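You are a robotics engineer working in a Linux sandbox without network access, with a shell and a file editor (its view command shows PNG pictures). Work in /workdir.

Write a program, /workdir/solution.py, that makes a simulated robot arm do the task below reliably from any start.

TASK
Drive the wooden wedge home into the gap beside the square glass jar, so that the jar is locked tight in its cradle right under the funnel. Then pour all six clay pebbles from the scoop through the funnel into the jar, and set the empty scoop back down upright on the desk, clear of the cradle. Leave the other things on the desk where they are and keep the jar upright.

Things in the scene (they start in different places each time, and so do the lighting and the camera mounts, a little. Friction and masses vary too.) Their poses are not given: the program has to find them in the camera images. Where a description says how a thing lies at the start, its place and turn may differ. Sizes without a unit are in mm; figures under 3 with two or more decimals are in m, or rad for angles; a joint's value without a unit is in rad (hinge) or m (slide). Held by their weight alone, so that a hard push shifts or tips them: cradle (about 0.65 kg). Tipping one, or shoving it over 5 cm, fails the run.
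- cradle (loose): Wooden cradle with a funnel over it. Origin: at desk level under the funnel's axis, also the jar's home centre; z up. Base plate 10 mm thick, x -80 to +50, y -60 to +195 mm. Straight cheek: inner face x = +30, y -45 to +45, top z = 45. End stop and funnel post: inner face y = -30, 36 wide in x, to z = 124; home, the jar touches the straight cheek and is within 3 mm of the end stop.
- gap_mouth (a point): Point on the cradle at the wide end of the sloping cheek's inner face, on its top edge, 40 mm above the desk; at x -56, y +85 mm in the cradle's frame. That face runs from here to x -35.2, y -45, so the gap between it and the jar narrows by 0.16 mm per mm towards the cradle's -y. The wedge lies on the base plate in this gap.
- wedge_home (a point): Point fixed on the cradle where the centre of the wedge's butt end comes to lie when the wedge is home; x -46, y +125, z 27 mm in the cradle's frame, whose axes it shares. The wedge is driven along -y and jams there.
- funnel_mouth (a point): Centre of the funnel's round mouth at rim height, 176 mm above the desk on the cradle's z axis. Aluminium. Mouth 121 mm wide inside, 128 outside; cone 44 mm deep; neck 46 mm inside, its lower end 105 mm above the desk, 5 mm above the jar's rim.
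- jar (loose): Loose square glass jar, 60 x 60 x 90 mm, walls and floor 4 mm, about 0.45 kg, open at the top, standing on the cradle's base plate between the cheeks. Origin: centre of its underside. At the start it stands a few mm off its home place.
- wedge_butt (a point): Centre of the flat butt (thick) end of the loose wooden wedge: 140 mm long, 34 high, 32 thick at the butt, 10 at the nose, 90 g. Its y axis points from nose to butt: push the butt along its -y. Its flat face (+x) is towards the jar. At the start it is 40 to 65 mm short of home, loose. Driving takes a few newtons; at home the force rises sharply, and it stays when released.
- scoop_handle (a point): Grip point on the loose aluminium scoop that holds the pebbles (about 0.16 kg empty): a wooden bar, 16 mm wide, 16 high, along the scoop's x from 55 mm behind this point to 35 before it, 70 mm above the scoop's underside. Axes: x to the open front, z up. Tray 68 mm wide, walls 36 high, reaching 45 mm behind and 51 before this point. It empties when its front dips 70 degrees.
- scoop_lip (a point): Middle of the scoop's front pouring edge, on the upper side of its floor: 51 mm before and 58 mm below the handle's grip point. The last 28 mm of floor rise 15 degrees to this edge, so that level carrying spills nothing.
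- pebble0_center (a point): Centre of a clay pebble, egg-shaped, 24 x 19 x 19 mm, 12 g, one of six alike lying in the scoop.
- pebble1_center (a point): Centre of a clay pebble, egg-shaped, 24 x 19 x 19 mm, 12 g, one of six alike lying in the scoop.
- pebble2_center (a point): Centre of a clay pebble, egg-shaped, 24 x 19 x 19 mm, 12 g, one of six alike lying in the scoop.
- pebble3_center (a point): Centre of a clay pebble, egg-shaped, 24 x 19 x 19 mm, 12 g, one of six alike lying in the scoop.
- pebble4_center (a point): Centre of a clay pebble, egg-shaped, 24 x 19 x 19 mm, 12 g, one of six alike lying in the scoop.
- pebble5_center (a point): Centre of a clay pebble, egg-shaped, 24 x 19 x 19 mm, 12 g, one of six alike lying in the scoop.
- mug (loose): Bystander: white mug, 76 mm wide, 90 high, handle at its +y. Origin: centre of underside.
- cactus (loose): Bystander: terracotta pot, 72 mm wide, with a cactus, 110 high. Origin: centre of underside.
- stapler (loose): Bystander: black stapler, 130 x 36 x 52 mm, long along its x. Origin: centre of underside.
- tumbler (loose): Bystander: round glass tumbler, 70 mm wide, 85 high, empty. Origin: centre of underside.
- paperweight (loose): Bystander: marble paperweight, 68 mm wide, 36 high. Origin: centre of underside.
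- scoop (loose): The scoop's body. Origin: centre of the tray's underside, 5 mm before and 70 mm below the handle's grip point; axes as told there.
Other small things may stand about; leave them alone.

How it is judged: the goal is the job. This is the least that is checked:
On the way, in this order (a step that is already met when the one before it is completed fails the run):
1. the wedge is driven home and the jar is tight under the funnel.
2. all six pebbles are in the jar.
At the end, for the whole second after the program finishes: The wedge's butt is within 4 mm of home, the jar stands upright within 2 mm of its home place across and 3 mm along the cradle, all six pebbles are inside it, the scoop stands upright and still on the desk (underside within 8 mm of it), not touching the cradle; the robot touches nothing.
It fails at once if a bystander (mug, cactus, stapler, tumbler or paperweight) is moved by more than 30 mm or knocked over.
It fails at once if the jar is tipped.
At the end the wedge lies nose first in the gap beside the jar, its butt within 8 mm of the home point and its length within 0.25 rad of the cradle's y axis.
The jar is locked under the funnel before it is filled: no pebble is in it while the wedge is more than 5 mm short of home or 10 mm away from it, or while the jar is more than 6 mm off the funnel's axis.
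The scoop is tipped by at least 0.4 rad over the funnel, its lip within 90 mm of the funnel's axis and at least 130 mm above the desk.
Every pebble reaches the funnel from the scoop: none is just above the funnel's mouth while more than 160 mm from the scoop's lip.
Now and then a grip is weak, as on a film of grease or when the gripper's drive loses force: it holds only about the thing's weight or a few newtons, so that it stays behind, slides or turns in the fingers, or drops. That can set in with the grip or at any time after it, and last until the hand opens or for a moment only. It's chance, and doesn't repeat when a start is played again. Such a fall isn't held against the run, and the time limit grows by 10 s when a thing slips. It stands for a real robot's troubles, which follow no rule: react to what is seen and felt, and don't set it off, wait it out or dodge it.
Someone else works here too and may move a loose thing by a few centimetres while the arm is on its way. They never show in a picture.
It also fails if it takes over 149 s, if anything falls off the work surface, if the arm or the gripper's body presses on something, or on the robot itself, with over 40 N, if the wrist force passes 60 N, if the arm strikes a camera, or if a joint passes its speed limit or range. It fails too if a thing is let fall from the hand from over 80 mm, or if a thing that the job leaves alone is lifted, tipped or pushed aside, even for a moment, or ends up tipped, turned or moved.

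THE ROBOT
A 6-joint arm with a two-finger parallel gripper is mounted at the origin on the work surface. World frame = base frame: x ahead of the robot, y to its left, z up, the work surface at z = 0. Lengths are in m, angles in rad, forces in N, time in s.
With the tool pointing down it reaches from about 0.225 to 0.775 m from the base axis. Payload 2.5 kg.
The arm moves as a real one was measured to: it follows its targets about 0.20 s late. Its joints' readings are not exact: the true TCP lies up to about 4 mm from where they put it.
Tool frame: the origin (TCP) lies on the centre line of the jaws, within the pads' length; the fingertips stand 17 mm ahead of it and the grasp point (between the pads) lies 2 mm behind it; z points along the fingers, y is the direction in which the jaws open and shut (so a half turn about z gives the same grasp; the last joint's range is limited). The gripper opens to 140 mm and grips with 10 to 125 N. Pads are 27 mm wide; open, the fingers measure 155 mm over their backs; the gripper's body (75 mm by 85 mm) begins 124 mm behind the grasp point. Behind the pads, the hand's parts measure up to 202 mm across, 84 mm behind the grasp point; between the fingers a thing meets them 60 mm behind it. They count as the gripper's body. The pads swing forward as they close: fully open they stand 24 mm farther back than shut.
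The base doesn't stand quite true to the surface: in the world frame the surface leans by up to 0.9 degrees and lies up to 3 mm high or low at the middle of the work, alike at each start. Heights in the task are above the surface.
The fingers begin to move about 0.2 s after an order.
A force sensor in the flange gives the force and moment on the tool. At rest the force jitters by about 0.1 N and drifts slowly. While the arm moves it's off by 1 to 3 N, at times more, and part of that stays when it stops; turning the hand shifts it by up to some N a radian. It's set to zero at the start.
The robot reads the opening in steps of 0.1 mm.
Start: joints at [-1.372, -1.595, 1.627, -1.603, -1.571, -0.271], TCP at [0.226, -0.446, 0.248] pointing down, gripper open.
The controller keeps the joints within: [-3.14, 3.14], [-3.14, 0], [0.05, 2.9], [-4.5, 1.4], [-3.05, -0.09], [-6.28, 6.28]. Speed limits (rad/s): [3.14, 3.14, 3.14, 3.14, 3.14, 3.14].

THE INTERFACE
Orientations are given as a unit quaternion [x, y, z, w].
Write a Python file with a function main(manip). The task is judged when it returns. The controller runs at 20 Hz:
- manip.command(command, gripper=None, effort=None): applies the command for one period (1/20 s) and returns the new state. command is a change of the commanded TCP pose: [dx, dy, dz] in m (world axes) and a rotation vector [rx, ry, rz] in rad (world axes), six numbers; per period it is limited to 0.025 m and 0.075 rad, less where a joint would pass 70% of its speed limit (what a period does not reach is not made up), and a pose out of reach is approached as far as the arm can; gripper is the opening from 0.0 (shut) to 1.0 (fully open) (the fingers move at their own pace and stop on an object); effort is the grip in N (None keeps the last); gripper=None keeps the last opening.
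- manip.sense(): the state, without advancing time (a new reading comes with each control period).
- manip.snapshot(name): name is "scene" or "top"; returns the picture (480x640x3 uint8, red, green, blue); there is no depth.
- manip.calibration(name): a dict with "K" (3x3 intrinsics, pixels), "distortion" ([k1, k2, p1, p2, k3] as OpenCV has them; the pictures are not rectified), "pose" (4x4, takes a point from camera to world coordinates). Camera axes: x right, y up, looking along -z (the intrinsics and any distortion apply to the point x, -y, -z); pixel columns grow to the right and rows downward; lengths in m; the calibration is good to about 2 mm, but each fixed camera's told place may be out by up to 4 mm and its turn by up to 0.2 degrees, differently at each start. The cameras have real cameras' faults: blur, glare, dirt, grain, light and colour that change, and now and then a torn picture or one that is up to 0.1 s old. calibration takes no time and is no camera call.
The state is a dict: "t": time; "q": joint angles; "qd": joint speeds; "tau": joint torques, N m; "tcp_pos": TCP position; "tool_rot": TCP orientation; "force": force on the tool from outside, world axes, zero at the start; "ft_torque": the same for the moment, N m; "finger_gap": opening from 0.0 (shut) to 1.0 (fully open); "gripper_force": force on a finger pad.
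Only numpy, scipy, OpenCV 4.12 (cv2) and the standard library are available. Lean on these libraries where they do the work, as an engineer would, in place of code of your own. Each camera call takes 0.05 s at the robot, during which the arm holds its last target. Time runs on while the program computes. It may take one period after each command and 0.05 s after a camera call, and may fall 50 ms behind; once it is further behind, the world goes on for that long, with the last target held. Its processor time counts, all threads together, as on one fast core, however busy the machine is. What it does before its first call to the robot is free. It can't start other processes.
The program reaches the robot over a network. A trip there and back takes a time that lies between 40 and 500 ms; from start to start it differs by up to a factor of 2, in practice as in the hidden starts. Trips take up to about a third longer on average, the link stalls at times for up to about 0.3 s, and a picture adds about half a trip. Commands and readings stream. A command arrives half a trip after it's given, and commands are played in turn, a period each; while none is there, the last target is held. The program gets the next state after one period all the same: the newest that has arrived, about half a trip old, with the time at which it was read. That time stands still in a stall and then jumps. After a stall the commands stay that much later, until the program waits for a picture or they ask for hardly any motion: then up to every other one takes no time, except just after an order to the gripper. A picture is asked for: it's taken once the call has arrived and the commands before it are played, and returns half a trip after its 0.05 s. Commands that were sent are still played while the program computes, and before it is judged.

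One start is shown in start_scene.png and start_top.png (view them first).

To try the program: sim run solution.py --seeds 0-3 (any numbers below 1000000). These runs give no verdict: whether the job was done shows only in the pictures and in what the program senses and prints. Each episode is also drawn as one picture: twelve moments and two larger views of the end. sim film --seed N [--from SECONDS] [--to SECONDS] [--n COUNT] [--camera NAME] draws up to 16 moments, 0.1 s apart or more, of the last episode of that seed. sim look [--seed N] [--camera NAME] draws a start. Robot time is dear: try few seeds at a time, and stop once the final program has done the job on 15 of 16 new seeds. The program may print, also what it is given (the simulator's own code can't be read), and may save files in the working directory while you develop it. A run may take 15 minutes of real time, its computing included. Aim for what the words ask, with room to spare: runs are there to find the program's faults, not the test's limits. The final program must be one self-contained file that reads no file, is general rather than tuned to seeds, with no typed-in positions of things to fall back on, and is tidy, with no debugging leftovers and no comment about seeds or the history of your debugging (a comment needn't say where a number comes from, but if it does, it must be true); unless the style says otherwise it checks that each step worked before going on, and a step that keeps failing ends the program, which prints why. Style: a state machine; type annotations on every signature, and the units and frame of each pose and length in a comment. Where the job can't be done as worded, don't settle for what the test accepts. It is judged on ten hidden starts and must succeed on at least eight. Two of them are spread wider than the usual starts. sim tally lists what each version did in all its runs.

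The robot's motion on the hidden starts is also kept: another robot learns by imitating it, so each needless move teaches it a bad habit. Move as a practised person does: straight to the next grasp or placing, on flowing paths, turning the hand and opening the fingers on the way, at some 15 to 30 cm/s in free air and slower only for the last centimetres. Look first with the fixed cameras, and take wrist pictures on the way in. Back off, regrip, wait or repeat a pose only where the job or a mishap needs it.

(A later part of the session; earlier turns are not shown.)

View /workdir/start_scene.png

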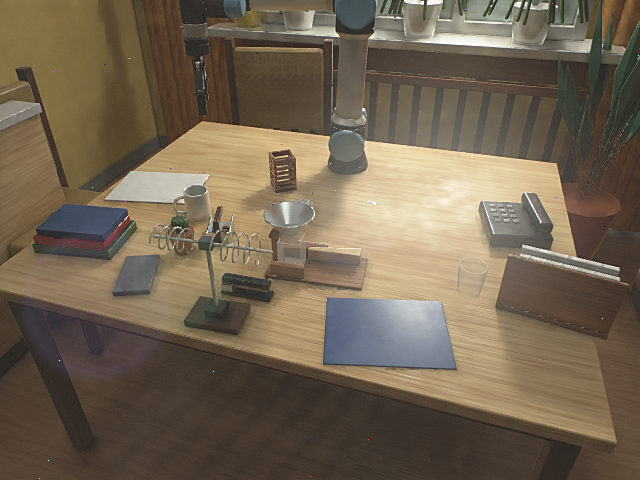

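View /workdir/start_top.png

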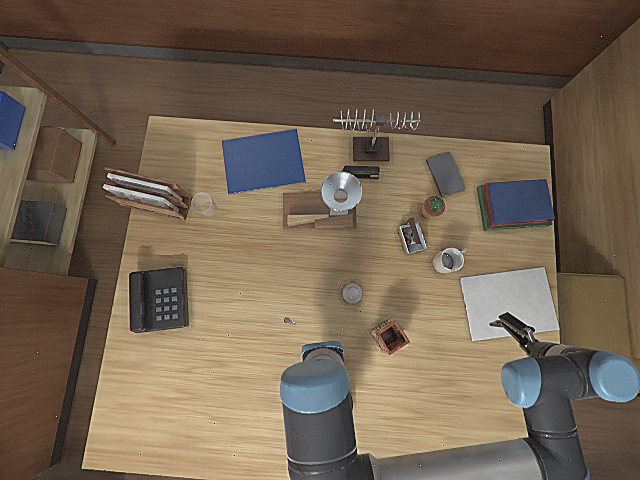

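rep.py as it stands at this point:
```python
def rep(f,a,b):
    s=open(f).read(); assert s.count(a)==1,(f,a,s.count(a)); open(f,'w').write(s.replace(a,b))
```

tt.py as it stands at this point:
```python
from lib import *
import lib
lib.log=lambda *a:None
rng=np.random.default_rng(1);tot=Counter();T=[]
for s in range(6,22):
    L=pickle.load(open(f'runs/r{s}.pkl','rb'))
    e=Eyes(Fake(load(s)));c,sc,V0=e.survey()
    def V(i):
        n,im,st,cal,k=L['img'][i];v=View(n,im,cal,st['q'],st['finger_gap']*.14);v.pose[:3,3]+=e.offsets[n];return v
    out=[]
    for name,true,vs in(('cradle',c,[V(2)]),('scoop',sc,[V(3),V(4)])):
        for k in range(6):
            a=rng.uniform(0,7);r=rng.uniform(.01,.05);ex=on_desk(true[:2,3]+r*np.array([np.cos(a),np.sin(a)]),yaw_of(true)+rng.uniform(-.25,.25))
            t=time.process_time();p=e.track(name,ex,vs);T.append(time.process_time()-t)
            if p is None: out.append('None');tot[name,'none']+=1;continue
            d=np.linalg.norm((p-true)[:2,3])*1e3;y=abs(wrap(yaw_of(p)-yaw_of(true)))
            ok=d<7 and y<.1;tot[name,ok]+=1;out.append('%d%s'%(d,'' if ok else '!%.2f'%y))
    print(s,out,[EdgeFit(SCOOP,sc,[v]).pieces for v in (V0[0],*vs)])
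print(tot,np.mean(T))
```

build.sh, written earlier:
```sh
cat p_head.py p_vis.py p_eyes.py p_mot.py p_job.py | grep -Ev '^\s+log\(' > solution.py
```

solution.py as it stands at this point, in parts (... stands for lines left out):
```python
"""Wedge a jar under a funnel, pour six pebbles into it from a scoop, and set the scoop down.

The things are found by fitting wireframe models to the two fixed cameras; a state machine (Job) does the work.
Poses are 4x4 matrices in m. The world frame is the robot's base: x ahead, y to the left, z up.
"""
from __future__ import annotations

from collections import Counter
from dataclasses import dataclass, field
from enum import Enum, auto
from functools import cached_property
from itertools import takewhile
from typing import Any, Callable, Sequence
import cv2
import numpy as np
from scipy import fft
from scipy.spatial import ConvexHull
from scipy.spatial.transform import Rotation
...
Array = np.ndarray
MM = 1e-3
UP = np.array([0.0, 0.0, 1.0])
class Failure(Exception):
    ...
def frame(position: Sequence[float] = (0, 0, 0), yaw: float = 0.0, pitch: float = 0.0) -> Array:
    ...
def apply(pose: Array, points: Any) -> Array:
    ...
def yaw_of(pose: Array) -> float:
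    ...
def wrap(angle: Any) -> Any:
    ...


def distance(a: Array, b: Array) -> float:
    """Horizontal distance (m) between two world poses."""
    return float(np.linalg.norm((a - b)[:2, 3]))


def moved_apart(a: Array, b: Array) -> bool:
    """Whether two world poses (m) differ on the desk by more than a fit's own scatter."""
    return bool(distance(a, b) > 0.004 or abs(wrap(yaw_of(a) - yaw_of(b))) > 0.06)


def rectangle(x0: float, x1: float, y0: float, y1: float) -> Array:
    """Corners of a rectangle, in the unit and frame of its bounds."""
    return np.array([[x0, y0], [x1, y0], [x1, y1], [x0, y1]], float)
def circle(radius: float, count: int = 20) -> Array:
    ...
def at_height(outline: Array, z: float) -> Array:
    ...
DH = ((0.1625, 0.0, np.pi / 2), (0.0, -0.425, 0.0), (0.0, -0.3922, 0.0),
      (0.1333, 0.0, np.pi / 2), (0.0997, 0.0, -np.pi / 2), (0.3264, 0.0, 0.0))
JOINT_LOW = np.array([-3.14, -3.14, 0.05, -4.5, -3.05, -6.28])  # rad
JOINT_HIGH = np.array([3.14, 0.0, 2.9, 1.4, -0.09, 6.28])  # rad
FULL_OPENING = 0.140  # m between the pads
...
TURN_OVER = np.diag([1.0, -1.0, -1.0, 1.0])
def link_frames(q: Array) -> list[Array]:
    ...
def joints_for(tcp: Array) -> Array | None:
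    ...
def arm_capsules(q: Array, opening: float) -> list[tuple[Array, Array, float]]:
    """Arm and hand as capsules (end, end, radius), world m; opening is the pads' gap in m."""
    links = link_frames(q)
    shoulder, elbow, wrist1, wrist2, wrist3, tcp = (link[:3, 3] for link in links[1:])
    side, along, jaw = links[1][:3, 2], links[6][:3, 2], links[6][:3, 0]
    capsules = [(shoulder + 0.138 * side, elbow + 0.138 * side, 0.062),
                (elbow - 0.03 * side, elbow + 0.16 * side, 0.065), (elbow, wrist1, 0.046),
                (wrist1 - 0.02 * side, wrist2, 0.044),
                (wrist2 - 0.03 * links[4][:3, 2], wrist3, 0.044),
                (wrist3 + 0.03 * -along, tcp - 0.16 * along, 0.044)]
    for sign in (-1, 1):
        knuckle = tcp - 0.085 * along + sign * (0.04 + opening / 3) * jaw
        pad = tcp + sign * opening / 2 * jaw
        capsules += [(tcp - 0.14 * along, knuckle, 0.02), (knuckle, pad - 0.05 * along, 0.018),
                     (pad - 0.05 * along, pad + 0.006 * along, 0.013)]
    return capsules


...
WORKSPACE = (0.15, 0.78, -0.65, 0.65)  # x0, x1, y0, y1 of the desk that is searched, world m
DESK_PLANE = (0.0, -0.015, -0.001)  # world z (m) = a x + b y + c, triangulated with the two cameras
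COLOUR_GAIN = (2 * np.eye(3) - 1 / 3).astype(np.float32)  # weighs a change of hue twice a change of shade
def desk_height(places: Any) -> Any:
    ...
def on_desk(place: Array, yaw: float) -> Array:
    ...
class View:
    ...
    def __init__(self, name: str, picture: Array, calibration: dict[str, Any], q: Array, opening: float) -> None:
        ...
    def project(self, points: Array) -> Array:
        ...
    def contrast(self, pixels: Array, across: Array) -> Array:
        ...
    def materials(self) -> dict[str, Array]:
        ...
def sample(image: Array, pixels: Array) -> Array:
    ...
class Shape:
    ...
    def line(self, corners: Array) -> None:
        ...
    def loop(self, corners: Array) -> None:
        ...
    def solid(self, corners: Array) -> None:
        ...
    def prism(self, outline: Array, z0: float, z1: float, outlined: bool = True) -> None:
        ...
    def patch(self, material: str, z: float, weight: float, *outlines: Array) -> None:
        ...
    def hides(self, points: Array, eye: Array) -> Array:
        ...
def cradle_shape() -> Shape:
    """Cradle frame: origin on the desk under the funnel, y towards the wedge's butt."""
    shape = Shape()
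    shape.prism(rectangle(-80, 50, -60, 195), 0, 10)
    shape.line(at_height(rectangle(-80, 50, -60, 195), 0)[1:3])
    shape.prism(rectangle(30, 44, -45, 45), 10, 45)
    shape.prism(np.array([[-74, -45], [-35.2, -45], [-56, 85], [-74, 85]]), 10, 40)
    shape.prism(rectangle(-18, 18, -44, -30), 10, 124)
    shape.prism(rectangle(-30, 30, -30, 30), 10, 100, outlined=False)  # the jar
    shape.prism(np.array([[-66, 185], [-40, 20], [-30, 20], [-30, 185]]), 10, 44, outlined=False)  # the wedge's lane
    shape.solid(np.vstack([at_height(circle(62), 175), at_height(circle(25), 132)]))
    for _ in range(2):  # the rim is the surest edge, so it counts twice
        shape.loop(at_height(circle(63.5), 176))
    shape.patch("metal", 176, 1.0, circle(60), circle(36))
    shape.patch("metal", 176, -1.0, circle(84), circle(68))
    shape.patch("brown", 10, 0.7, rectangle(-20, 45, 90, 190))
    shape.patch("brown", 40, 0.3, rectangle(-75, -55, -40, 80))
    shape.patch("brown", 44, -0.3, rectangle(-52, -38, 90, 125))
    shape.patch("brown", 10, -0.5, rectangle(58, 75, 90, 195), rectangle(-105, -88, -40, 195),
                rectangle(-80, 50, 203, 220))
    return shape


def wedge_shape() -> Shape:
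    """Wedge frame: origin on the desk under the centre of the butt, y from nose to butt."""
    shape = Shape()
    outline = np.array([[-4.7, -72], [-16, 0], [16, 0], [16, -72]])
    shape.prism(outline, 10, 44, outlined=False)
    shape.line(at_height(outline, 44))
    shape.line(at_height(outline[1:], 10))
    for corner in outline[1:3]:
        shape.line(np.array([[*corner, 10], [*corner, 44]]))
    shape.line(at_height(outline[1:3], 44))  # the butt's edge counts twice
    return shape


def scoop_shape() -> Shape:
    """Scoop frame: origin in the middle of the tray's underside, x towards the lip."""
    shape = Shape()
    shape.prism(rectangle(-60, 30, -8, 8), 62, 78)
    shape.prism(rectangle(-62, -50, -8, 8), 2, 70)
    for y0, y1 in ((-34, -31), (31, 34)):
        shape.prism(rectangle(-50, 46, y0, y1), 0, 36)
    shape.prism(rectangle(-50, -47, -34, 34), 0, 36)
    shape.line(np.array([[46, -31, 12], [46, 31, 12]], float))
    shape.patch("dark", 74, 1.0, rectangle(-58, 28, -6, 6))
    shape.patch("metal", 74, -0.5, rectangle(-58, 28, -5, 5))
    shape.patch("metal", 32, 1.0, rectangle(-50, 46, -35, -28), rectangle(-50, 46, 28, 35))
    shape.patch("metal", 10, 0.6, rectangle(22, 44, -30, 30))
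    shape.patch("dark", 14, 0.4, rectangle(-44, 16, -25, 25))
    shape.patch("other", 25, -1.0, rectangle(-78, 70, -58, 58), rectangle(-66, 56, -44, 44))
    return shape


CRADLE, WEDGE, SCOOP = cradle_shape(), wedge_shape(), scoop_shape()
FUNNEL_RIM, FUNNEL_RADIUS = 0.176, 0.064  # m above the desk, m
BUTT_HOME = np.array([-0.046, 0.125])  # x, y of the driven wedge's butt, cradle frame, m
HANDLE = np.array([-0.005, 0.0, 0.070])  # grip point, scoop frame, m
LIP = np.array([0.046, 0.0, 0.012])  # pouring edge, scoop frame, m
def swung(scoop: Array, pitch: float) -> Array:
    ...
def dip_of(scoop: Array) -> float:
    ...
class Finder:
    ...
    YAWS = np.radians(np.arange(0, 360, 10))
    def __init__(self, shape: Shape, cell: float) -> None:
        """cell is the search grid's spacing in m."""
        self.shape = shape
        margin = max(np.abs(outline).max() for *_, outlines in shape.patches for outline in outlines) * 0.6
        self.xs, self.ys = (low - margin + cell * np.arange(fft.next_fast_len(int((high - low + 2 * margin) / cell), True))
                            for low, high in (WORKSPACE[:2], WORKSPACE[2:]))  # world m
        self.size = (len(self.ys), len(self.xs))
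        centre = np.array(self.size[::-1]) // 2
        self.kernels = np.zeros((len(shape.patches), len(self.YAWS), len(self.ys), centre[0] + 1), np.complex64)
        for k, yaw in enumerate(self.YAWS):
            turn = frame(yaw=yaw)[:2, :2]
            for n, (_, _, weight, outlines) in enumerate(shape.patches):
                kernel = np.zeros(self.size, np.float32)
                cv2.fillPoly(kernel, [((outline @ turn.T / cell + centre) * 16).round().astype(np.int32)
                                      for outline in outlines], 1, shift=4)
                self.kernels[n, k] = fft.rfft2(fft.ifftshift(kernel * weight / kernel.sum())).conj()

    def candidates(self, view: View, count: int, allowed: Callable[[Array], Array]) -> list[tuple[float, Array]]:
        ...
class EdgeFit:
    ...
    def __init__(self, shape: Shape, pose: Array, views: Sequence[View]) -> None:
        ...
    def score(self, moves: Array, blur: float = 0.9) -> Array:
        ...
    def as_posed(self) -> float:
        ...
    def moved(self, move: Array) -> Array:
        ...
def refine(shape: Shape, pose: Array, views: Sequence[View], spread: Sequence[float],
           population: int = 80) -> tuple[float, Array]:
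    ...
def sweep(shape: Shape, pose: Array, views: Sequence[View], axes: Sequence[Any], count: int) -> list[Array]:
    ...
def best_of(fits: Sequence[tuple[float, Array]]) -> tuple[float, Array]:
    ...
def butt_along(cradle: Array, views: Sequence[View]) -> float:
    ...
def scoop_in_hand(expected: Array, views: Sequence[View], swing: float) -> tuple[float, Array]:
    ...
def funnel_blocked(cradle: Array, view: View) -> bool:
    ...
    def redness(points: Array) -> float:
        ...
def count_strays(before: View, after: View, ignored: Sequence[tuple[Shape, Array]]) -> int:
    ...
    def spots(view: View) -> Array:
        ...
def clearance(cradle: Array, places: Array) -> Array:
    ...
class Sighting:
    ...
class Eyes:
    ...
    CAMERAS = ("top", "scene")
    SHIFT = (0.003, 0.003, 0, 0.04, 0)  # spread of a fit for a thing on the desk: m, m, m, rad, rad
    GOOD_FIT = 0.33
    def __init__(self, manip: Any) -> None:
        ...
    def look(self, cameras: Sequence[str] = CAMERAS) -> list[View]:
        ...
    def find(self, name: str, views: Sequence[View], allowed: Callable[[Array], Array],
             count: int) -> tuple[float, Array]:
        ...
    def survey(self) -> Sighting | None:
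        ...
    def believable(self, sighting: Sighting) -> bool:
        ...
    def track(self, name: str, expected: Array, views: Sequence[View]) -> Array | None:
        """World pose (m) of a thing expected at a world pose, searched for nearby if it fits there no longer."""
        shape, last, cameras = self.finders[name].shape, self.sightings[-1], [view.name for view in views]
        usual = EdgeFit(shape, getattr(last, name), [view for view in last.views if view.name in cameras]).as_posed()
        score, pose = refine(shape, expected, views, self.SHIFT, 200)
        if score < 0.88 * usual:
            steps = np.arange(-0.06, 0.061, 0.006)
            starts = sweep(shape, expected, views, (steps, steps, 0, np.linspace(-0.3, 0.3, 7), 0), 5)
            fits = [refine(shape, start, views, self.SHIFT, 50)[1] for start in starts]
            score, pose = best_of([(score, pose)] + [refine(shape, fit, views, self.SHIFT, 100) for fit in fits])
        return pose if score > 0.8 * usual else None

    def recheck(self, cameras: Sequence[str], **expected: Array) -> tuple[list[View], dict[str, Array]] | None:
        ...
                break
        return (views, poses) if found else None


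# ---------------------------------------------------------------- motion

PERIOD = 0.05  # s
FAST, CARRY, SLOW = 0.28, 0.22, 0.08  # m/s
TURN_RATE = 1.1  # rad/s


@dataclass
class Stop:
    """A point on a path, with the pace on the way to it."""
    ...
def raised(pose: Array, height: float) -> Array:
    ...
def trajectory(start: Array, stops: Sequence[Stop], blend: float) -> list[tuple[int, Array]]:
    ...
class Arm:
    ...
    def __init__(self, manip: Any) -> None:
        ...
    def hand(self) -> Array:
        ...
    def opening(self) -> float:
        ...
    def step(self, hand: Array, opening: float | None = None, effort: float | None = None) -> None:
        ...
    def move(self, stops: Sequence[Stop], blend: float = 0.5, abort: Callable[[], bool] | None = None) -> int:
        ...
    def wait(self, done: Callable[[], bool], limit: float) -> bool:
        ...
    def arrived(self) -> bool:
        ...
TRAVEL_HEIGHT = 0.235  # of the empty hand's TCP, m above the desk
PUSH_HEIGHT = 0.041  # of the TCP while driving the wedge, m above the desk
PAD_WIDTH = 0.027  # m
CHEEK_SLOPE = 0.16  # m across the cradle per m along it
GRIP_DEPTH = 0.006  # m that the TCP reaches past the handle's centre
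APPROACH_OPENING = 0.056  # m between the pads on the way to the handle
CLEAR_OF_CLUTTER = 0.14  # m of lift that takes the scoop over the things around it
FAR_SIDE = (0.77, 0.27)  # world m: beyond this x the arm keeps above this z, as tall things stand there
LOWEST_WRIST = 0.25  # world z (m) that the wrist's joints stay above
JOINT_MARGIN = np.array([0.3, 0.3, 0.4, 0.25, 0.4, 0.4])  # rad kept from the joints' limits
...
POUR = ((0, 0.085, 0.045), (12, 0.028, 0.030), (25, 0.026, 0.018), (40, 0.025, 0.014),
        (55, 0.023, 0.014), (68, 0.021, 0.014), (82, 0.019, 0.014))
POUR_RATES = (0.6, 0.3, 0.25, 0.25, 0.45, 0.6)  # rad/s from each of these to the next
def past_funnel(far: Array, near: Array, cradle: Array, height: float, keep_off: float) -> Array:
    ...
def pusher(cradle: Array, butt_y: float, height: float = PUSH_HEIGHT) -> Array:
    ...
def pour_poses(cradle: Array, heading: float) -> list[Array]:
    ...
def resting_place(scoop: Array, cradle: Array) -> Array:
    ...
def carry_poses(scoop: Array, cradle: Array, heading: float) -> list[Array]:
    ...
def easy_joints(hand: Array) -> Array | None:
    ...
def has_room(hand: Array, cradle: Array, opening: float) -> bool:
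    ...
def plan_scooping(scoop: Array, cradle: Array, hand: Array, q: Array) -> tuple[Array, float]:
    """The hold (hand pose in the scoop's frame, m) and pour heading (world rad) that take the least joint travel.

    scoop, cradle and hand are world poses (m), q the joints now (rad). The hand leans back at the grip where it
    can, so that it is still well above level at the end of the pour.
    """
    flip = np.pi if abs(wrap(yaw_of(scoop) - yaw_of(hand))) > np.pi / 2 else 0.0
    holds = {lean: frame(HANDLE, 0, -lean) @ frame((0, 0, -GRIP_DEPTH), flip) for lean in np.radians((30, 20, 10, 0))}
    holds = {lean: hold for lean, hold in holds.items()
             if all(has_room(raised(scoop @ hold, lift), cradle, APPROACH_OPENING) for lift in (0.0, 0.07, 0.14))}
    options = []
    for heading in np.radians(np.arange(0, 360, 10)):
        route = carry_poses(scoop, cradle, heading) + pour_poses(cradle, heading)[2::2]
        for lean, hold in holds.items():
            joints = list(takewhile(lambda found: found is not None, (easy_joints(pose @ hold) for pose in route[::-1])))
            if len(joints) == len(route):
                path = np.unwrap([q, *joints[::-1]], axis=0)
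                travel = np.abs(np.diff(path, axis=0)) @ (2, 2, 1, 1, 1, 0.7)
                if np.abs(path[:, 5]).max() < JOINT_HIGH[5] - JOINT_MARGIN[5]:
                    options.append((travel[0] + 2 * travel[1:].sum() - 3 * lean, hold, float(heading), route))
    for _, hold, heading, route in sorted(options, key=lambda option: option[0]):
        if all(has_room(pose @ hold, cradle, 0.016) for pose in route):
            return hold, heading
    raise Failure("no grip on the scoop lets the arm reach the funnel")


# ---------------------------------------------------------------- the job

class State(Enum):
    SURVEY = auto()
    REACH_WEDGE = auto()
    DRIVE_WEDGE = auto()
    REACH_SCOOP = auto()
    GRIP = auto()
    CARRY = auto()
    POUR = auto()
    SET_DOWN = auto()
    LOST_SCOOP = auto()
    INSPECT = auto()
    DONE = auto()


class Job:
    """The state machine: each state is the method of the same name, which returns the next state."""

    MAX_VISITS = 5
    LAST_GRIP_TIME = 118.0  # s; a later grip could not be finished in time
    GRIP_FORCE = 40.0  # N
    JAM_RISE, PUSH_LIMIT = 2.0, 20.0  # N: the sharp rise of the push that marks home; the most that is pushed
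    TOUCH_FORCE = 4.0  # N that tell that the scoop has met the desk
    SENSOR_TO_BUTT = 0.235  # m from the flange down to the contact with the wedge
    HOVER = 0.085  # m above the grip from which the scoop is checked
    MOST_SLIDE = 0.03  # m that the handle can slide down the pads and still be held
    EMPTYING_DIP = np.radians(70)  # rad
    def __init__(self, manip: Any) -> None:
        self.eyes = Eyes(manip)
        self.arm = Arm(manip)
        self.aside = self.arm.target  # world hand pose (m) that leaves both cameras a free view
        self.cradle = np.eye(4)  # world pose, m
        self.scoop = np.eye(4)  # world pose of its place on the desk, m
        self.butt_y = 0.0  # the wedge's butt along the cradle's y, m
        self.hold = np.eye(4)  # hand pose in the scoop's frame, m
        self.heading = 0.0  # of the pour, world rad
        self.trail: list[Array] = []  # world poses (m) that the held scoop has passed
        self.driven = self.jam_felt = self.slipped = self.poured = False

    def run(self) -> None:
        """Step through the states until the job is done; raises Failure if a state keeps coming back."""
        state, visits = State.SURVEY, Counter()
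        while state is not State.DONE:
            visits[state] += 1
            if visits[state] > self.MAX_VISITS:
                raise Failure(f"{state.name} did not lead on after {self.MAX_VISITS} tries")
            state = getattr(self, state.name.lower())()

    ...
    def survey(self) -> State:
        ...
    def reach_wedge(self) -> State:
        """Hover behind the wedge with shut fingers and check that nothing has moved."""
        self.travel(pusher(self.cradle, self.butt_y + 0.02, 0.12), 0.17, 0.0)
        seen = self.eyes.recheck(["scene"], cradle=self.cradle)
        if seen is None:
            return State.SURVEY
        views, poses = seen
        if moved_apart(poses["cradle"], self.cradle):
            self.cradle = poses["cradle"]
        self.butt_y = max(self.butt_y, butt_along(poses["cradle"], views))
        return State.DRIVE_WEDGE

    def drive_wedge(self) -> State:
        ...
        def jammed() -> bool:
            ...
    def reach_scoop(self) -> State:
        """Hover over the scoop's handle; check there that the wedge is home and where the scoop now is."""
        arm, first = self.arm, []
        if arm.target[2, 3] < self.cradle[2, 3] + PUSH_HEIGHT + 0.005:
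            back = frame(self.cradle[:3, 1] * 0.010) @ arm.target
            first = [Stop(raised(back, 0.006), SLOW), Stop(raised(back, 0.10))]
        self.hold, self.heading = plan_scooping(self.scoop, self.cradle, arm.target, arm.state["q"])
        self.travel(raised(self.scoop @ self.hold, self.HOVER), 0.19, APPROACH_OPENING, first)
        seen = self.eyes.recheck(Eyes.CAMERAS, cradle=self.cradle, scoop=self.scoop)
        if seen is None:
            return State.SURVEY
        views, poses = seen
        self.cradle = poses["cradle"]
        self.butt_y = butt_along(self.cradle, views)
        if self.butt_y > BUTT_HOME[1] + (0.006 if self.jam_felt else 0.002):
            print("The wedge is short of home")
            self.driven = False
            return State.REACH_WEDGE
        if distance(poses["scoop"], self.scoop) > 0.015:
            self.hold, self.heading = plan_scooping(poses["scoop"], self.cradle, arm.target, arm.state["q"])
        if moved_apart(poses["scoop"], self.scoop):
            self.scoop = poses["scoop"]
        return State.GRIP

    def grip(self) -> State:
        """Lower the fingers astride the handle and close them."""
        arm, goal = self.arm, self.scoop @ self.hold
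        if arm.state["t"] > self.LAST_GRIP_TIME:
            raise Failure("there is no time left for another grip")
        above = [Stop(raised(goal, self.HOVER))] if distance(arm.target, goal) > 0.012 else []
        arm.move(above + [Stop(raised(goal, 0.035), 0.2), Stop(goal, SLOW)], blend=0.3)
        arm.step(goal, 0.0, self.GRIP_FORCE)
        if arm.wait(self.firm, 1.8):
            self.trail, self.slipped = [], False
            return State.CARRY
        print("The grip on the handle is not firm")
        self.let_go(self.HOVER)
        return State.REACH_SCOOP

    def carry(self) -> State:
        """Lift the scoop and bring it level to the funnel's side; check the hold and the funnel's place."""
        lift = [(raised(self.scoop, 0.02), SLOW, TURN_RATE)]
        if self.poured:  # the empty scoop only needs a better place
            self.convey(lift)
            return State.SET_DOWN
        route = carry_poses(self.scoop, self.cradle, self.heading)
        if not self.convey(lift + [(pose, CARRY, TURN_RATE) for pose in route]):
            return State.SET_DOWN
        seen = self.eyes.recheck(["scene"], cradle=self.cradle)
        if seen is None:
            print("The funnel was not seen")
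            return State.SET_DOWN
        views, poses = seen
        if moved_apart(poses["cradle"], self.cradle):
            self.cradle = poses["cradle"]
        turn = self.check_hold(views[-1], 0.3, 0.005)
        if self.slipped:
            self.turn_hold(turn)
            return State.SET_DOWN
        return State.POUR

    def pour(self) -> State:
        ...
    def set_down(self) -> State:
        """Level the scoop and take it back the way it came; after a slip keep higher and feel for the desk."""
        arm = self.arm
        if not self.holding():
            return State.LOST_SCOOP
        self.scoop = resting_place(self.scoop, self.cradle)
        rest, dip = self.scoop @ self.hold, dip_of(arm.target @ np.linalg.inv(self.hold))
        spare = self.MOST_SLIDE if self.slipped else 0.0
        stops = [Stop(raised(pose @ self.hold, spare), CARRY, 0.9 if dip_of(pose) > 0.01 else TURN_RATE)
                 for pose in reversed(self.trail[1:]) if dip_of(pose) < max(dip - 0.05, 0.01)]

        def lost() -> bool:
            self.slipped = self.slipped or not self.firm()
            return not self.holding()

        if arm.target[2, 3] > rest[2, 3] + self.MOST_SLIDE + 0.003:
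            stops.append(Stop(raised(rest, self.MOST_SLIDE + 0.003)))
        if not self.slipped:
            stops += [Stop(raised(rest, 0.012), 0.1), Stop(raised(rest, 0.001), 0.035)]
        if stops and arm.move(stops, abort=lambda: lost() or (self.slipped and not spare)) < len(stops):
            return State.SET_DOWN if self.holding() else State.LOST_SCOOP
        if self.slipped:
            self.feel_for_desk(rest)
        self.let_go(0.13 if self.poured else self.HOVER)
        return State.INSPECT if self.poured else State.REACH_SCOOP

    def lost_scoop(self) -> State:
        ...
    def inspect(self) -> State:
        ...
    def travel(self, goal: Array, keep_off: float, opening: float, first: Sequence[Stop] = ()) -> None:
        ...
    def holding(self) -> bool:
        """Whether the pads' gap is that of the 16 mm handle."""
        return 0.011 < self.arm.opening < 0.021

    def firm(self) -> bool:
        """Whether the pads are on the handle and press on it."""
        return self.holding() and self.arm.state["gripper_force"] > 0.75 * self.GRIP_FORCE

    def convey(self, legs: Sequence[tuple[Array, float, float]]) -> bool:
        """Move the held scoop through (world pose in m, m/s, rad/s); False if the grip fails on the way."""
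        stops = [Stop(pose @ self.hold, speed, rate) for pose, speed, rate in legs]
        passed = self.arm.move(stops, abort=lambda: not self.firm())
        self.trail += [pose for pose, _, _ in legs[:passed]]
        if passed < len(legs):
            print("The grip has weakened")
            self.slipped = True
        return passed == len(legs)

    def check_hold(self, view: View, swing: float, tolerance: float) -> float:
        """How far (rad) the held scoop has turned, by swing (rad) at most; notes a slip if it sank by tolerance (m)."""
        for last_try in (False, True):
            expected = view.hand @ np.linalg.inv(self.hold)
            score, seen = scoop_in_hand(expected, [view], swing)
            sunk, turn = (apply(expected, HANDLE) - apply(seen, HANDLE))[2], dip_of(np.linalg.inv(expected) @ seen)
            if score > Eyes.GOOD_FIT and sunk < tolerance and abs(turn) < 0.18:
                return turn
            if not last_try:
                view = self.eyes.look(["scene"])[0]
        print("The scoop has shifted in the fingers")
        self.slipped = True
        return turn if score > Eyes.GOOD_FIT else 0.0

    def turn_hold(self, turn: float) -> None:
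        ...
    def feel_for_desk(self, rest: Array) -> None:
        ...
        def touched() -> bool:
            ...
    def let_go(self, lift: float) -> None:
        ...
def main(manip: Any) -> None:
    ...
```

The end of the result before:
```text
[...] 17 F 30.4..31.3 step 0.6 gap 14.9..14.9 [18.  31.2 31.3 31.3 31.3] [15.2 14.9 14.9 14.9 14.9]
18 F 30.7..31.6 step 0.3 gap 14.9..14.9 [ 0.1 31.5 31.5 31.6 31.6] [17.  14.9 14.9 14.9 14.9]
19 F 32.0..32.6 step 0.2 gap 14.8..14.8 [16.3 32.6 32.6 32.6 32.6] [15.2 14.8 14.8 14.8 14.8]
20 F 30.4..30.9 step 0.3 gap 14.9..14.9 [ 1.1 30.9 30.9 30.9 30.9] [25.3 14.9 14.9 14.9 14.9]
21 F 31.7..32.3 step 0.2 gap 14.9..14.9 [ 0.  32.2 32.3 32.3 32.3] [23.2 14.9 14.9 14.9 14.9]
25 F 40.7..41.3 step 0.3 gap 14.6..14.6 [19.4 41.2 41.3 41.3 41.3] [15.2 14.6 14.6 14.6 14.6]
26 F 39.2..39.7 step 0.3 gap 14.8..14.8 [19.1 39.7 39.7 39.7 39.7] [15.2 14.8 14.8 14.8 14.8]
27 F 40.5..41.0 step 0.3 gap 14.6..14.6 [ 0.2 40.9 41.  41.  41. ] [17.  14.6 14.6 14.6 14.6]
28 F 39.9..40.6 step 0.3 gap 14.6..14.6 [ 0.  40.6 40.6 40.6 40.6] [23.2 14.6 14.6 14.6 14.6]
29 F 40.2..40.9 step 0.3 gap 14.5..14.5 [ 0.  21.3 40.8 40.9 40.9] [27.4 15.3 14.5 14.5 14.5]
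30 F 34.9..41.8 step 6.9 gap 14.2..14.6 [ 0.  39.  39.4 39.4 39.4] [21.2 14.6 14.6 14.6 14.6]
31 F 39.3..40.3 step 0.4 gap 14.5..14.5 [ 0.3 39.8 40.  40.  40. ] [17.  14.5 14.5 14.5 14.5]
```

```bash
cd /workdir; python3 - <<'E'
from rep import rep
rep('p_job.py',"    MOST_SLIDE = 0.03  # m that the handle can slide down the pads and still be held\n","    BRIEF_SLIDE, MOST_SLIDE = 0.018, 0.033  # m allowed for a moment's slip, and for the whole length of the pads\n")
rep('p_job.py',"        self.driven = self.jam_felt = self.slipped = self.poured = False\n","""        self.slide = 0.0  # m that the scoop may have slid down in the fingers
        self.pad_force = 0.0  # N at the last reading
        self.driven = self.jam_felt = self.poured = False
""")
rep('p_job.py',"self.trail, self.slipped = [], False","self.trail, self.slide = [], 0.0")
rep('p_job.py',"""0.3, 0.005)
        if self.slipped:""","""0.3, 0.005)
        if self.slide == self.MOST_SLIDE:""")
s=open('p_job.py').read();a=s.index("        spare = ");b=s.index("        self.let_go(0.13")
s=s[:a]+"""        slide = self.slide
        stops = [Stop(raised(pose @ self.hold, slide), CARRY, 0.9 if dip_of(pose) > 0.01 else TURN_RATE)
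                 for pose in reversed(self.trail[1:]) if dip_of(pose) < max(dip - 0.05, 0.01)]
        for height, speed in ((self.MOST_SLIDE, FAST), (self.BRIEF_SLIDE, 0.12), (0.002, 0.04)):
            if slide <= height < arm.target[2, 3] - rest[2, 3]:
                stops.append(Stop(raised(rest, height), speed))

        def worsened() -> bool:
            self.watch_grip()
            return self.slide > slide or not self.holding()

        passed = arm.move(stops, abort=worsened) if stops else 0
        if passed < len(stops):
            self.trail = self.trail[:max(0, unpassed - passed)]
            return State.SET_DOWN
        if slide:
            self.feel_for_desk(rest)
"""+s[b:]
s=s.replace("""        stops = [Stop(raised(pose @ self.hold, slide), CARRY, 0.9 if dip_of(pose) > 0.01 else TURN_RATE)
                 for pose in reversed(self.trail[1:]) if dip_of(pose) < max(dip - 0.05, 0.01)]
""","""        self.trail = [pose for pose in self.trail if dip_of(pose) < max(dip - 0.05, 0.01)]
        stops = [Stop(raised(pose @ self.hold, slide), CARRY, 0.9 if dip_of(pose) > 0.01 else TURN_RATE)
                 for pose in reversed(self.trail[1:])]
""").replace("self.trail[:max(0, unpassed - passed)]","self.trail[:max(0, len(self.trail) - passed)]")
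a=s.index("    def convey");b=s.index("    def check_hold")
s=s[:a]+'''    def watch_grip(self) -> bool:
        """Note any sign of a slip in the newest reading; whether the grip is still firm."""
        force = float(self.arm.state["gripper_force"])
        airborne = (self.arm.hand - self.scoop @ self.hold)[2, 3] > 0.008
        if airborne and abs(force - self.pad_force) > 1.5:  # the pads' force twitches when the handle moves in them
            self.slide = max(self.slide, self.BRIEF_SLIDE)
        if not self.firm():
            self.slide = self.MOST_SLIDE
        self.pad_force = force
        return self.firm()

    def convey(self, legs: Sequence[tuple[Array, float, float]]) -> bool:
        """Move the held scoop through (world pose in m, m/s, rad/s); False if the grip fails on the way."""
        stops = [Stop(pose @ self.hold, speed, rate) for pose, speed, rate in legs]
        passed = self.arm.move(stops, abort=lambda: not self.watch_grip())
        self.trail += [pose for pose, _, _ in legs[:passed]]
        if passed < len(legs):
            print("The grip has weakened")
        return passed == len(legs)

'''+s[b:]
s=s.replace("""        self.slipped = True
        return turn if""","""        self.slide = self.MOST_SLIDE
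        return turn if""")
open('p_job.py','w').write(s)
rep('p_job.py','''        if distance(poses["scoop"], self.scoop) > 0.015:
            self.hold, self.heading = plan_scooping(poses["scoop"], self.cradle, arm.target, arm.state["q"])
        if moved_apart(poses["scoop"], self.scoop):
            self.scoop = poses["scoop"]
''','''        if moved_apart(poses["scoop"], self.scoop, 0.010):  # the arm hides much of it, so the fit is coarse
            self.scoop = poses["scoop"]
            self.hold, self.heading = plan_scooping(self.scoop, self.cradle, arm.target, arm.state["q"])
''')
s=open('p_job.py').read().replace('moved_apart(poses["cradle"], self.cradle)','moved_apart(poses["cradle"], self.cradle, 0.005)');open('p_job.py','w').write(s)
rep('p_head.py','''def moved_apart(a: Array, b: Array) -> bool:
    """Whether two world poses (m) differ on the desk by more than a fit's own scatter."""
    return bool(distance(a, b) > 0.004 or abs(wrap(yaw_of(a) - yaw_of(b))) > 0.06)''','''def moved_apart(a: Array, b: Array, scatter: float) -> bool:
    """Whether two world poses (m) differ by more than scatter (m), in place or by their turn at 70 mm."""
    return bool(max(distance(a, b), 0.07 * abs(wrap(yaw_of(a) - yaw_of(b)))) > scatter)''')
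rep('p_job.py',"        above = [Stop(raised(goal, self.HOVER))] if distance(arm.target, goal) > 0.012 else []","        above = [Stop(raised(goal, self.HOVER))] if moved_apart(arm.target, goal, 0.008) else []")
rep('p_job.py',"MAX_VISITS = 5","MAX_VISITS = 5  # of a state; SET_DOWN is exempt, so that the scoop is never left in the air")
rep('p_job.py',"if visits[state] > self.MAX_VISITS:","if visits[state] > self.MAX_VISITS and state is not State.SET_DOWN:")
rep('p_job.py',"GRIP_FORCE = 40.0","GRIP_FORCE = 35.0")
rep('p_vis.py',"""        self.xs, self.ys = (low - margin + cell * np.arange(fft.next_fast_len(int((high - low + 2 * margin) / cell), True))
                            for low, high in (WORKSPACE[:2], WORKSPACE[2:]))  # world m
        self.size = (len(self.ys), len(self.xs))
""","""        self.size = tuple(fft.next_fast_len(int((high - low + 2 * margin) / cell), real=True)
                          for low, high in (WORKSPACE[2:], WORKSPACE[:2]))
        self.xs = WORKSPACE[0] - margin + cell * np.arange(self.size[1])  # world m
        self.ys = WORKSPACE[2] - margin + cell * np.arange(self.size[0])  # world m
""")
rep('p_mot.py',"""            joints = list(takewhile(lambda found: found is not None, (easy_joints(pose @ hold) for pose in route[::-1])))
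""","""            backwards = (easy_joints(pose @ hold) for pose in reversed(route))  # the pour's end fails soonest
            joints = list(takewhile(lambda found: found is not None, backwards))
""")
rep('p_head.py',"wrist3 + 0.03 * -along","wrist3 - 0.03 * along")
rep('p_vis.py',"""    shape.prism(rectangle(-80, 50, -60, 195), 0, 10)
""","""    shape.prism(rectangle(-80, 50, -60, 195), 0, 10)  # base plate
""")
rep('p_vis.py',"-45, 45), 10, 45)","-45, 45), 10, 45)  # straight cheek")
rep('p_vis.py',"[-74, 85]]), 10, 40)","[-74, 85]]), 10, 40)  # sloping cheek")
rep('p_vis.py',"10, 124)","10, 124)  # end stop and post")
rep('p_vis.py',"circle(25), 132)]))","circle(25), 132)]))  # funnel")
rep('p_vis.py',"62, 78)","62, 78)  # handle")
rep('p_vis.py',"2, 70)","2, 70)  # its post")
rep('p_vis.py',"-34, 34), 0, 36)","-34, 34), 0, 36)  # back wall")
rep('p_vis.py',"[46, 31, 12]], float))","[46, 31, 12]], float))  # lip")
rep('p_vis.py','"""Cradle frame:','"""In mm. Cradle frame:');rep('p_vis.py','"""Wedge frame:','"""In mm. Wedge frame:');rep('p_vis.py','"""Scoop frame:','"""In mm. Scoop frame:')
rep('p_mot.py',"FAST, CARRY, SLOW =","FAST, LADEN, SLOW =")
s=open('p_job.py').read().replace(", CARRY, ",", LADEN, ");open('p_job.py','w').write(s)
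E
bash build.sh; awk 'length>120{print FNR}' solution.py; grep -n slipped solution.py; sed -n '/^class Job/,$p' solution.py; OMP_NUM_THREADS=1 python3 kin.py 2
```

```text
1017:        print("The scoop slipped out of the fingers")
class Job:
    """The state machine: each state is the method of the same name, which returns the next state."""

    MAX_VISITS = 5  # of a state; SET_DOWN is exempt, so that the scoop is never left in the air
    LAST_GRIP_TIME = 118.0  # s; a later grip could not be finished in time
    GRIP_FORCE = 35.0  # N
    JAM_RISE, PUSH_LIMIT = 2.0, 20.0  # N: the sharp rise of the push that marks home; the most that is pushed
    TOUCH_FORCE = 4.0  # N that tell that the scoop has met the desk
    SENSOR_TO_BUTT = 0.235  # m from the flange down to the contact with the wedge
    HOVER = 0.085  # m above the grip from which the scoop is checked
    BRIEF_SLIDE, MOST_SLIDE = 0.018, 0.033  # m allowed for a moment's slip, and for the whole length of the pads
    EMPTYING_DIP = np.radians(70)  # rad

    def __init__(self, manip: Any) -> None:
        self.eyes = Eyes(manip)
        self.arm = Arm(manip)
        self.aside = self.arm.target  # world hand pose (m) that leaves both cameras a free view
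        self.cradle = np.eye(4)  # world pose, m
        self.scoop = np.eye(4)  # world pose of its place on the desk, m
        self.butt_y = 0.0  # the wedge's butt along the cradle's y, m
        self.hold = np.eye(4)  # hand pose in the scoop's frame, m
        self.heading = 0.0  # of the pour, world rad
        self.trail: list[Array] = []  # world poses (m) that the held scoop has passed
        self.slide = 0.0  # m that the scoop may have slid down in the fingers
        self.pad_force = 0.0  # N at the last reading
        self.driven = self.jam_felt = self.poured = False

    def run(self) -> None:
        """Step through the states until the job is done; raises Failure if a state keeps coming back."""
        state, visits = State.SURVEY, Counter()
        while state is not State.DONE:
            visits[state] += 1
            if visits[state] > self.MAX_VISITS and state is not State.SET_DOWN:
                raise Failure(f"{state.name} did not lead on after {self.MAX_VISITS} tries")
            state = getattr(self, state.name.lower())()

    # -- states

    def survey(self) -> State:
        """Find the cradle, the wedge and the scoop with the arm out of the way."""
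        if not np.allclose(self.arm.target, self.aside):
            self.travel(self.aside, 0.19, APPROACH_OPENING)
        sighting = self.eyes.survey()
        if sighting is None:
            print("The cradle or the upright scoop was not seen")
            return State.SURVEY
        self.cradle, self.scoop = sighting.cradle, sighting.scoop
        self.butt_y = butt_along(self.cradle, sighting.views)
        if self.poured and distance(resting_place(self.scoop, self.cradle), self.scoop) < 0.007:
            return State.INSPECT
        return State.REACH_SCOOP if self.driven else State.REACH_WEDGE

    def reach_wedge(self) -> State:
        """Hover behind the wedge with shut fingers and check that nothing has moved."""
        self.travel(pusher(self.cradle, self.butt_y + 0.02, 0.12), 0.17, 0.0)
        seen = self.eyes.recheck(["scene"], cradle=self.cradle)
        if seen is None:
            return State.SURVEY
        views, poses = seen
        if moved_apart(poses["cradle"], self.cradle, 0.005):
            self.cradle = poses["cradle"]
        self.butt_y = max(self.butt_y, butt_along(poses["cradle"], views))
        return State.DRIVE_WEDGE

    def drive_wedge(self) -> State:
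        """Push the butt along the sloping cheek, creeping at the end until the force shows that it has jammed."""
        arm, cradle, behind, home = self.arm, self.cradle, self.butt_y + 0.018, BUTT_HOME[1]
        idle, loads = arm.state["ft_torque"].copy(), []

        def jammed() -> bool:
            # The moment is a far steadier measure of a load at the fingertips than the force is.
            # Shifting the jar raises push and sideways drag alike; at home only the push rises.
            push, drag = (arm.state["ft_torque"] - idle) @ cradle[:3, :2] * (1, -1) / self.SENSOR_TO_BUTT
            if (arm.hand - pusher(cradle, home))[:3, 3] @ cradle[:3, 1] < 0.012:
                loads.append(push - drag)
            risen = len(loads) > 3 and min(loads[-2:]) - np.median(loads) > self.JAM_RISE
            return bool(risen or push > self.PUSH_LIMIT)

        above = pusher(cradle, behind, 0.12)
        stops = [Stop(above)] if distance(above, arm.target) > 0.012 else []
        stops += [Stop(pusher(cradle, behind, 0.075), 0.2), Stop(pusher(cradle, behind), SLOW),
                  Stop(pusher(cradle, home + 0.012), 0.06), Stop(pusher(cradle, home - 0.002), 0.025),
                  Stop(pusher(cradle, home - 0.020), 0.007)]
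        self.jam_felt = arm.move(stops, blend=0.3, abort=jammed) < len(stops)
        self.driven = True
        return State.REACH_SCOOP

    def reach_scoop(self) -> State:
        """Hover over the scoop's handle; check there that the wedge is home and where the scoop now is."""
        arm, first = self.arm, []
        if arm.target[2, 3] < self.cradle[2, 3] + PUSH_HEIGHT + 0.005:
            back = frame(self.cradle[:3, 1] * 0.010) @ arm.target
            first = [Stop(raised(back, 0.006), SLOW), Stop(raised(back, 0.10))]
        self.hold, self.heading = plan_scooping(self.scoop, self.cradle, arm.target, arm.state["q"])
        self.travel(raised(self.scoop @ self.hold, self.HOVER), 0.19, APPROACH_OPENING, first)
        seen = self.eyes.recheck(Eyes.CAMERAS, cradle=self.cradle, scoop=self.scoop)
        if seen is None:
            return State.SURVEY
        views, poses = seen
        self.cradle = poses["cradle"]
        self.butt_y = butt_along(self.cradle, views)
        if self.butt_y > BUTT_HOME[1] + (0.006 if self.jam_felt else 0.002):
            print("The wedge is short of home")
            self.driven = False
            return State.REACH_WEDGE
        if moved_apart(poses["scoop"], self.scoop, 0.010):  # the arm hides much of it, so the fit is coarse
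            self.scoop = poses["scoop"]
            self.hold, self.heading = plan_scooping(self.scoop, self.cradle, arm.target, arm.state["q"])
        return State.GRIP

    def grip(self) -> State:
        """Lower the fingers astride the handle and close them."""
        arm, goal = self.arm, self.scoop @ self.hold
        if arm.state["t"] > self.LAST_GRIP_TIME:
            raise Failure("there is no time left for another grip")
        above = [Stop(raised(goal, self.HOVER))] if moved_apart(arm.target, goal, 0.008) else []
        arm.move(above + [Stop(raised(goal, 0.035), 0.2), Stop(goal, SLOW)], blend=0.3)
        arm.step(goal, 0.0, self.GRIP_FORCE)
        if arm.wait(self.firm, 1.8):
            self.trail, self.slide = [], 0.0
            return State.CARRY
        print("The grip on the handle is not firm")
        self.let_go(self.HOVER)
        return State.REACH_SCOOP

    def carry(self) -> State:
        """Lift the scoop and bring it level to the funnel's side; check the hold and the funnel's place."""
        lift = [(raised(self.scoop, 0.02), SLOW, TURN_RATE)]
        if self.poured:  # the empty scoop only needs a better place
            self.convey(lift)
            return State.SET_DOWN
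        route = carry_poses(self.scoop, self.cradle, self.heading)
        if not self.convey(lift + [(pose, LADEN, TURN_RATE) for pose in route]):
            return State.SET_DOWN
        seen = self.eyes.recheck(["scene"], cradle=self.cradle)
        if seen is None:
            print("The funnel was not seen")
            return State.SET_DOWN
        views, poses = seen
        if moved_apart(poses["cradle"], self.cradle, 0.005):
            self.cradle = poses["cradle"]
        turn = self.check_hold(views[-1], 0.3, 0.005)
        if self.slide == self.MOST_SLIDE:
            self.turn_hold(turn)
            return State.SET_DOWN
        return State.POUR

    def pour(self) -> State:
        """Tip the scoop about its lip, slowly while the pebbles roll so that they do not jam the neck."""
        poses = pour_poses(self.cradle, self.heading)[1:]
        self.convey([(pose, 0.12, rate) for pose, rate in zip(poses, POUR_RATES)])
        if self.holding():
            dip = dip_of(self.arm.target @ np.linalg.inv(self.hold))
            turn = self.check_hold(self.eyes.look(["scene"])[0], dip, 0.013)
            self.poured = bool(dip + turn > self.EMPTYING_DIP)
            self.turn_hold(turn)
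        return State.SET_DOWN

    def set_down(self) -> State:
        """Level the scoop and take it back the way it came; after a slip keep higher and feel for the desk."""
        arm = self.arm
        if not self.holding():
            return State.LOST_SCOOP
        self.scoop = resting_place(self.scoop, self.cradle)
        rest, dip = self.scoop @ self.hold, dip_of(arm.target @ np.linalg.inv(self.hold))
        slide = self.slide
        self.trail = [pose for pose in self.trail if dip_of(pose) < max(dip - 0.05, 0.01)]
        stops = [Stop(raised(pose @ self.hold, slide), LADEN, 0.9 if dip_of(pose) > 0.01 else TURN_RATE)
                 for pose in reversed(self.trail[1:])]
        for height, speed in ((self.MOST_SLIDE, FAST), (self.BRIEF_SLIDE, 0.12), (0.002, 0.04)):
            if slide <= height < arm.target[2, 3] - rest[2, 3]:
                stops.append(Stop(raised(rest, height), speed))

        def worsened() -> bool:
            self.watch_grip()
            return self.slide > slide or not self.holding()

        passed = arm.move(stops, abort=worsened) if stops else 0
        if passed < len(stops):
            self.trail = self.trail[:max(0, len(self.trail) - passed)]
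            return State.SET_DOWN
        if slide:
            self.feel_for_desk(rest)
        self.let_go(0.13 if self.poured else self.HOVER)
        return State.INSPECT if self.poured else State.REACH_SCOOP

    def lost_scoop(self) -> State:
        """The scoop has left the fingers: look for it where it stood if it hardly rose, else all over."""
        print("The scoop slipped out of the fingers")
        hand, rest = self.arm.hand, self.scoop @ self.hold
        hardly_rose = np.linalg.norm((hand - rest)[:3, 3]) < 0.08
        return State.REACH_SCOOP if hardly_rose and not self.poured else State.SURVEY

    def inspect(self) -> State:
        """Check the outcome: pebbles that left the scoop and are neither in the funnel nor about are in the jar."""
        seen = self.eyes.recheck(Eyes.CAMERAS, cradle=self.cradle, scoop=self.scoop)
        if seen is None:
            return State.SURVEY
        (top, scene), poses = seen
        cradle, first = poses["cradle"], self.eyes.sightings[0]
        if butt_along(cradle, [top, scene]) > BUTT_HOME[1] + 0.006:
            raise Failure("the wedge has not stayed home")
        if funnel_blocked(cradle, scene):
            raise Failure("pebbles are stuck in the funnel")
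        strays = count_strays(first.views[0], top, [(CRADLE, first.cradle), (CRADLE, cradle), (SCOOP, poses["scoop"])])
        if strays:
            raise Failure(f"{strays} pebble(s) seem to lie on the desk")
        return State.DONE

    # -- what the states share

    def travel(self, goal: Array, keep_off: float, opening: float, first: Sequence[Stop] = ()) -> None:
        """Take the empty hand to a world pose (m), high within keep_off (m) of the funnel, pads at opening (m)."""
        start = first[-1].hand if first else self.arm.target
        stops = list(first)
        if distance(goal, start) > 0.07:
            if start[2, 3] < TRAVEL_HEIGHT - 0.02:
                stops.append(Stop(past_funnel(goal, start, self.cradle, TRAVEL_HEIGHT, 0.19)))
            stops.append(Stop(past_funnel(start, goal, self.cradle, TRAVEL_HEIGHT, keep_off), opening=opening))
        self.arm.move(stops + [Stop(goal, opening=opening)])

    def holding(self) -> bool:
        """Whether the pads' gap is that of the 16 mm handle."""
        return 0.011 < self.arm.opening < 0.021

    def firm(self) -> bool:
        """Whether the pads are on the handle and press on it."""
        return self.holding() and self.arm.state["gripper_force"] > 0.75 * self.GRIP_FORCE

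    def watch_grip(self) -> bool:
        """Note any sign of a slip in the newest reading; whether the grip is still firm."""
        force = float(self.arm.state["gripper_force"])
        airborne = (self.arm.hand - self.scoop @ self.hold)[2, 3] > 0.008
        if airborne and abs(force - self.pad_force) > 1.5:  # the pads' force twitches when the handle moves in them
            self.slide = max(self.slide, self.BRIEF_SLIDE)
        if not self.firm():
            self.slide = self.MOST_SLIDE
        self.pad_force = force
        return self.firm()

    def convey(self, legs: Sequence[tuple[Array, float, float]]) -> bool:
        """Move the held scoop through (world pose in m, m/s, rad/s); False if the grip fails on the way."""
        stops = [Stop(pose @ self.hold, speed, rate) for pose, speed, rate in legs]
        passed = self.arm.move(stops, abort=lambda: not self.watch_grip())
        self.trail += [pose for pose, _, _ in legs[:passed]]
        if passed < len(legs):
            print("The grip has weakened")
        return passed == len(legs)

    def check_hold(self, view: View, swing: float, tolerance: float) -> float:
        """How far (rad) the held scoop has turned, by swing (rad) at most; notes a slip if it sank by tolerance (m)."""
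        for last_try in (False, True):
            expected = view.hand @ np.linalg.inv(self.hold)
            score, seen = scoop_in_hand(expected, [view], swing)
            sunk, turn = (apply(expected, HANDLE) - apply(seen, HANDLE))[2], dip_of(np.linalg.inv(expected) @ seen)
            if score > Eyes.GOOD_FIT and sunk < tolerance and abs(turn) < 0.18:
                return turn
            if not last_try:
                view = self.eyes.look(["scene"])[0]
        print("The scoop has shifted in the fingers")
        self.slide = self.MOST_SLIDE
        return turn if score > Eyes.GOOD_FIT else 0.0

    def turn_hold(self, turn: float) -> None:
        """Allow for a turn (rad) of the scoop in the fingers, as far as the arm can when setting it down."""
        for share in (1.0, 0.75, 0.5, 0.25):
            hold = swung(np.eye(4), -share * turn) @ self.hold
            if abs(turn) < 0.18 or has_room(self.scoop @ hold, self.cradle, 0.016):
                self.hold = hold
                return

    def feel_for_desk(self, rest: Array) -> None:
        """Creep down towards the world hand pose rest (m) until the scoop touches the desk."""
        arm, forces = self.arm, []

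        def touched() -> bool:
            forces.append(arm.state["force"][2])
            return bool(forces[-1] - np.median(forces) > self.TOUCH_FORCE) or not self.holding()

        arm.wait(arm.arrived, 1.0)
        if arm.move([Stop(rest, 0.005)], blend=0.1, abort=touched) == 0:
            arm.move([Stop(raised(arm.target, max(0.0, (arm.hand - arm.target)[2, 3])))], blend=0.1)

    def let_go(self, lift: float) -> None:
        """Open the fingers and raise the hand by lift (m)."""
        self.arm.step(self.arm.target, APPROACH_OPENING)
        self.arm.wait(lambda: self.arm.opening > 0.020, 1.5)
        self.arm.move([Stop(raised(self.arm.target, lift))])


def main(manip: Any) -> None:
    """Wedge the jar under the funnel, pour the pebbles into it and put the scoop down."""
    try:
        Job(manip).run()
        print("Done")
    except Failure as failure:
        print(f"Stopped: {failure}")
[0.46 0.08] [ 0.69 -0.15] 86 bad 0 v 1.08 lim 0.62 funnel 0.024 step 0.60 ant 0.008 lean 27 head 100
[ 0.6  -0.04] [ 0.7  -0.22] -109 bad 0 v 1.18 lim 0.57 funnel 0.024 step 0.60 ant -0.006 lean 2 head 260
```

```bash
cd /workdir; python3 - <<'E'
from rep import rep
rep('p_eyes.py',"""            score, pose = best_of([(score, pose)] + [refine(shape, fit, views, self.SHIFT, 100) for fit in fits])
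""","""            elsewhere = best_of([refine(shape, fit, views, self.SHIFT, 100) for fit in fits])
            if elsewhere[0] > 1.05 * score:
                score, pose = elsewhere
""")
rep('p_head.py',"Poses are 4x4 matrices in m. The world frame is the robot's base: x ahead, y to the left, z up.\n","Poses are 4x4 matrices. Lengths are in m, angles in rad and speeds in m/s or rad/s unless a comment says otherwise.\nThe world frame is the robot's base: x ahead, y to the left, z up.\n")
E
OMP_NUM_THREADS=1 python3 tt.py | tail -1; bash build.sh; sim run solution.py --seeds 100-107
```

```text
seed 100: ran (30.64 s, 1.03 s of it while the program computed)
  peaks (forces smoothed over 0.04 s; joint_speed as a share of its limit): {'wrist_N': 5.54, 'joint_speed': 0.43}
  printed:
    Done
seed 101: ran (33.49 s, 1.12 s of it while the program computed)
  peaks (forces smoothed over 0.04 s; joint_speed as a share of its limit): {'wrist_N': 5.77, 'joint_speed': 0.35}
  printed:
    Done
seed 102: ran (34.76 s, 1.1 s of it while the program computed)
  peaks (forces smoothed over 0.04 s; joint_speed as a share of its limit): {'wrist_N': 3.83, 'joint_speed': 0.32}
  printed:
    Done
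seed 103: ran (37.23 s, 1.12 s of it while the program computed)
  peaks (forces smoothed over 0.04 s; joint_speed as a share of its limit): {'wrist_N': 4.59, 'joint_speed': 0.33}
  printed:
    Done
seed 104: ran (33.52 s, 0.92 s of it while the program computed)
  peaks (forces smoothed over 0.04 s; joint_speed as a share of its limit): {'wrist_N': 4.93, 'joint_speed': 0.5}
  printed:
    Done
seed 105: ran (34.0 s, 0.95 s of it while the program computed)
  peaks (forces smoothed over 0.04 s; joint_speed as a share of its limit): {'wrist_N': 2.96, 'joint_speed': 0.34}
  printed:
    Done
seed 106: ran (37.98 s, 1.15 s of it while the program computed)
  peaks (forces smoothed over 0.04 s; joint_speed as a share of its limit): {'wrist_N': 4.15, 'joint_speed': 0.42}
  printed:
    Done
seed 107: ran (34.11 s, 0.97 s of it while the program computed)
  peaks (forces smoothed over 0.04 s; joint_speed as a share of its limit): {'wrist_N': 5.07, 'joint_speed': 0.34}
  printed:
    Done
seed 100 drawn, picture: /workdir/pics/film_71_100.png
seed 101 drawn, picture: /workdir/pics/film_71_101.png
seed 102 drawn, picture: /workdir/pics/film_71_102.png
seed 103 drawn, picture: /workdir/pics/film_71_103.png
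seed 104 drawn, picture: /workdir/pics/film_71_104.png
seed 105 drawn, picture: /workdir/pics/film_71_105.png
seed 106 drawn, picture: /workdir/pics/film_71_106.png
seed 107 drawn, picture: /workdir/pics/film_71_107.png
8 run
Traceback (most recent call last):
  File "/workdir/tt.py", line 7, in <module>
    e=Eyes(Fake(load(s)));c,sc,V0=e.survey()
                          ^^^^^^^
TypeError: cannot unpack non-iterable Sighting object
```

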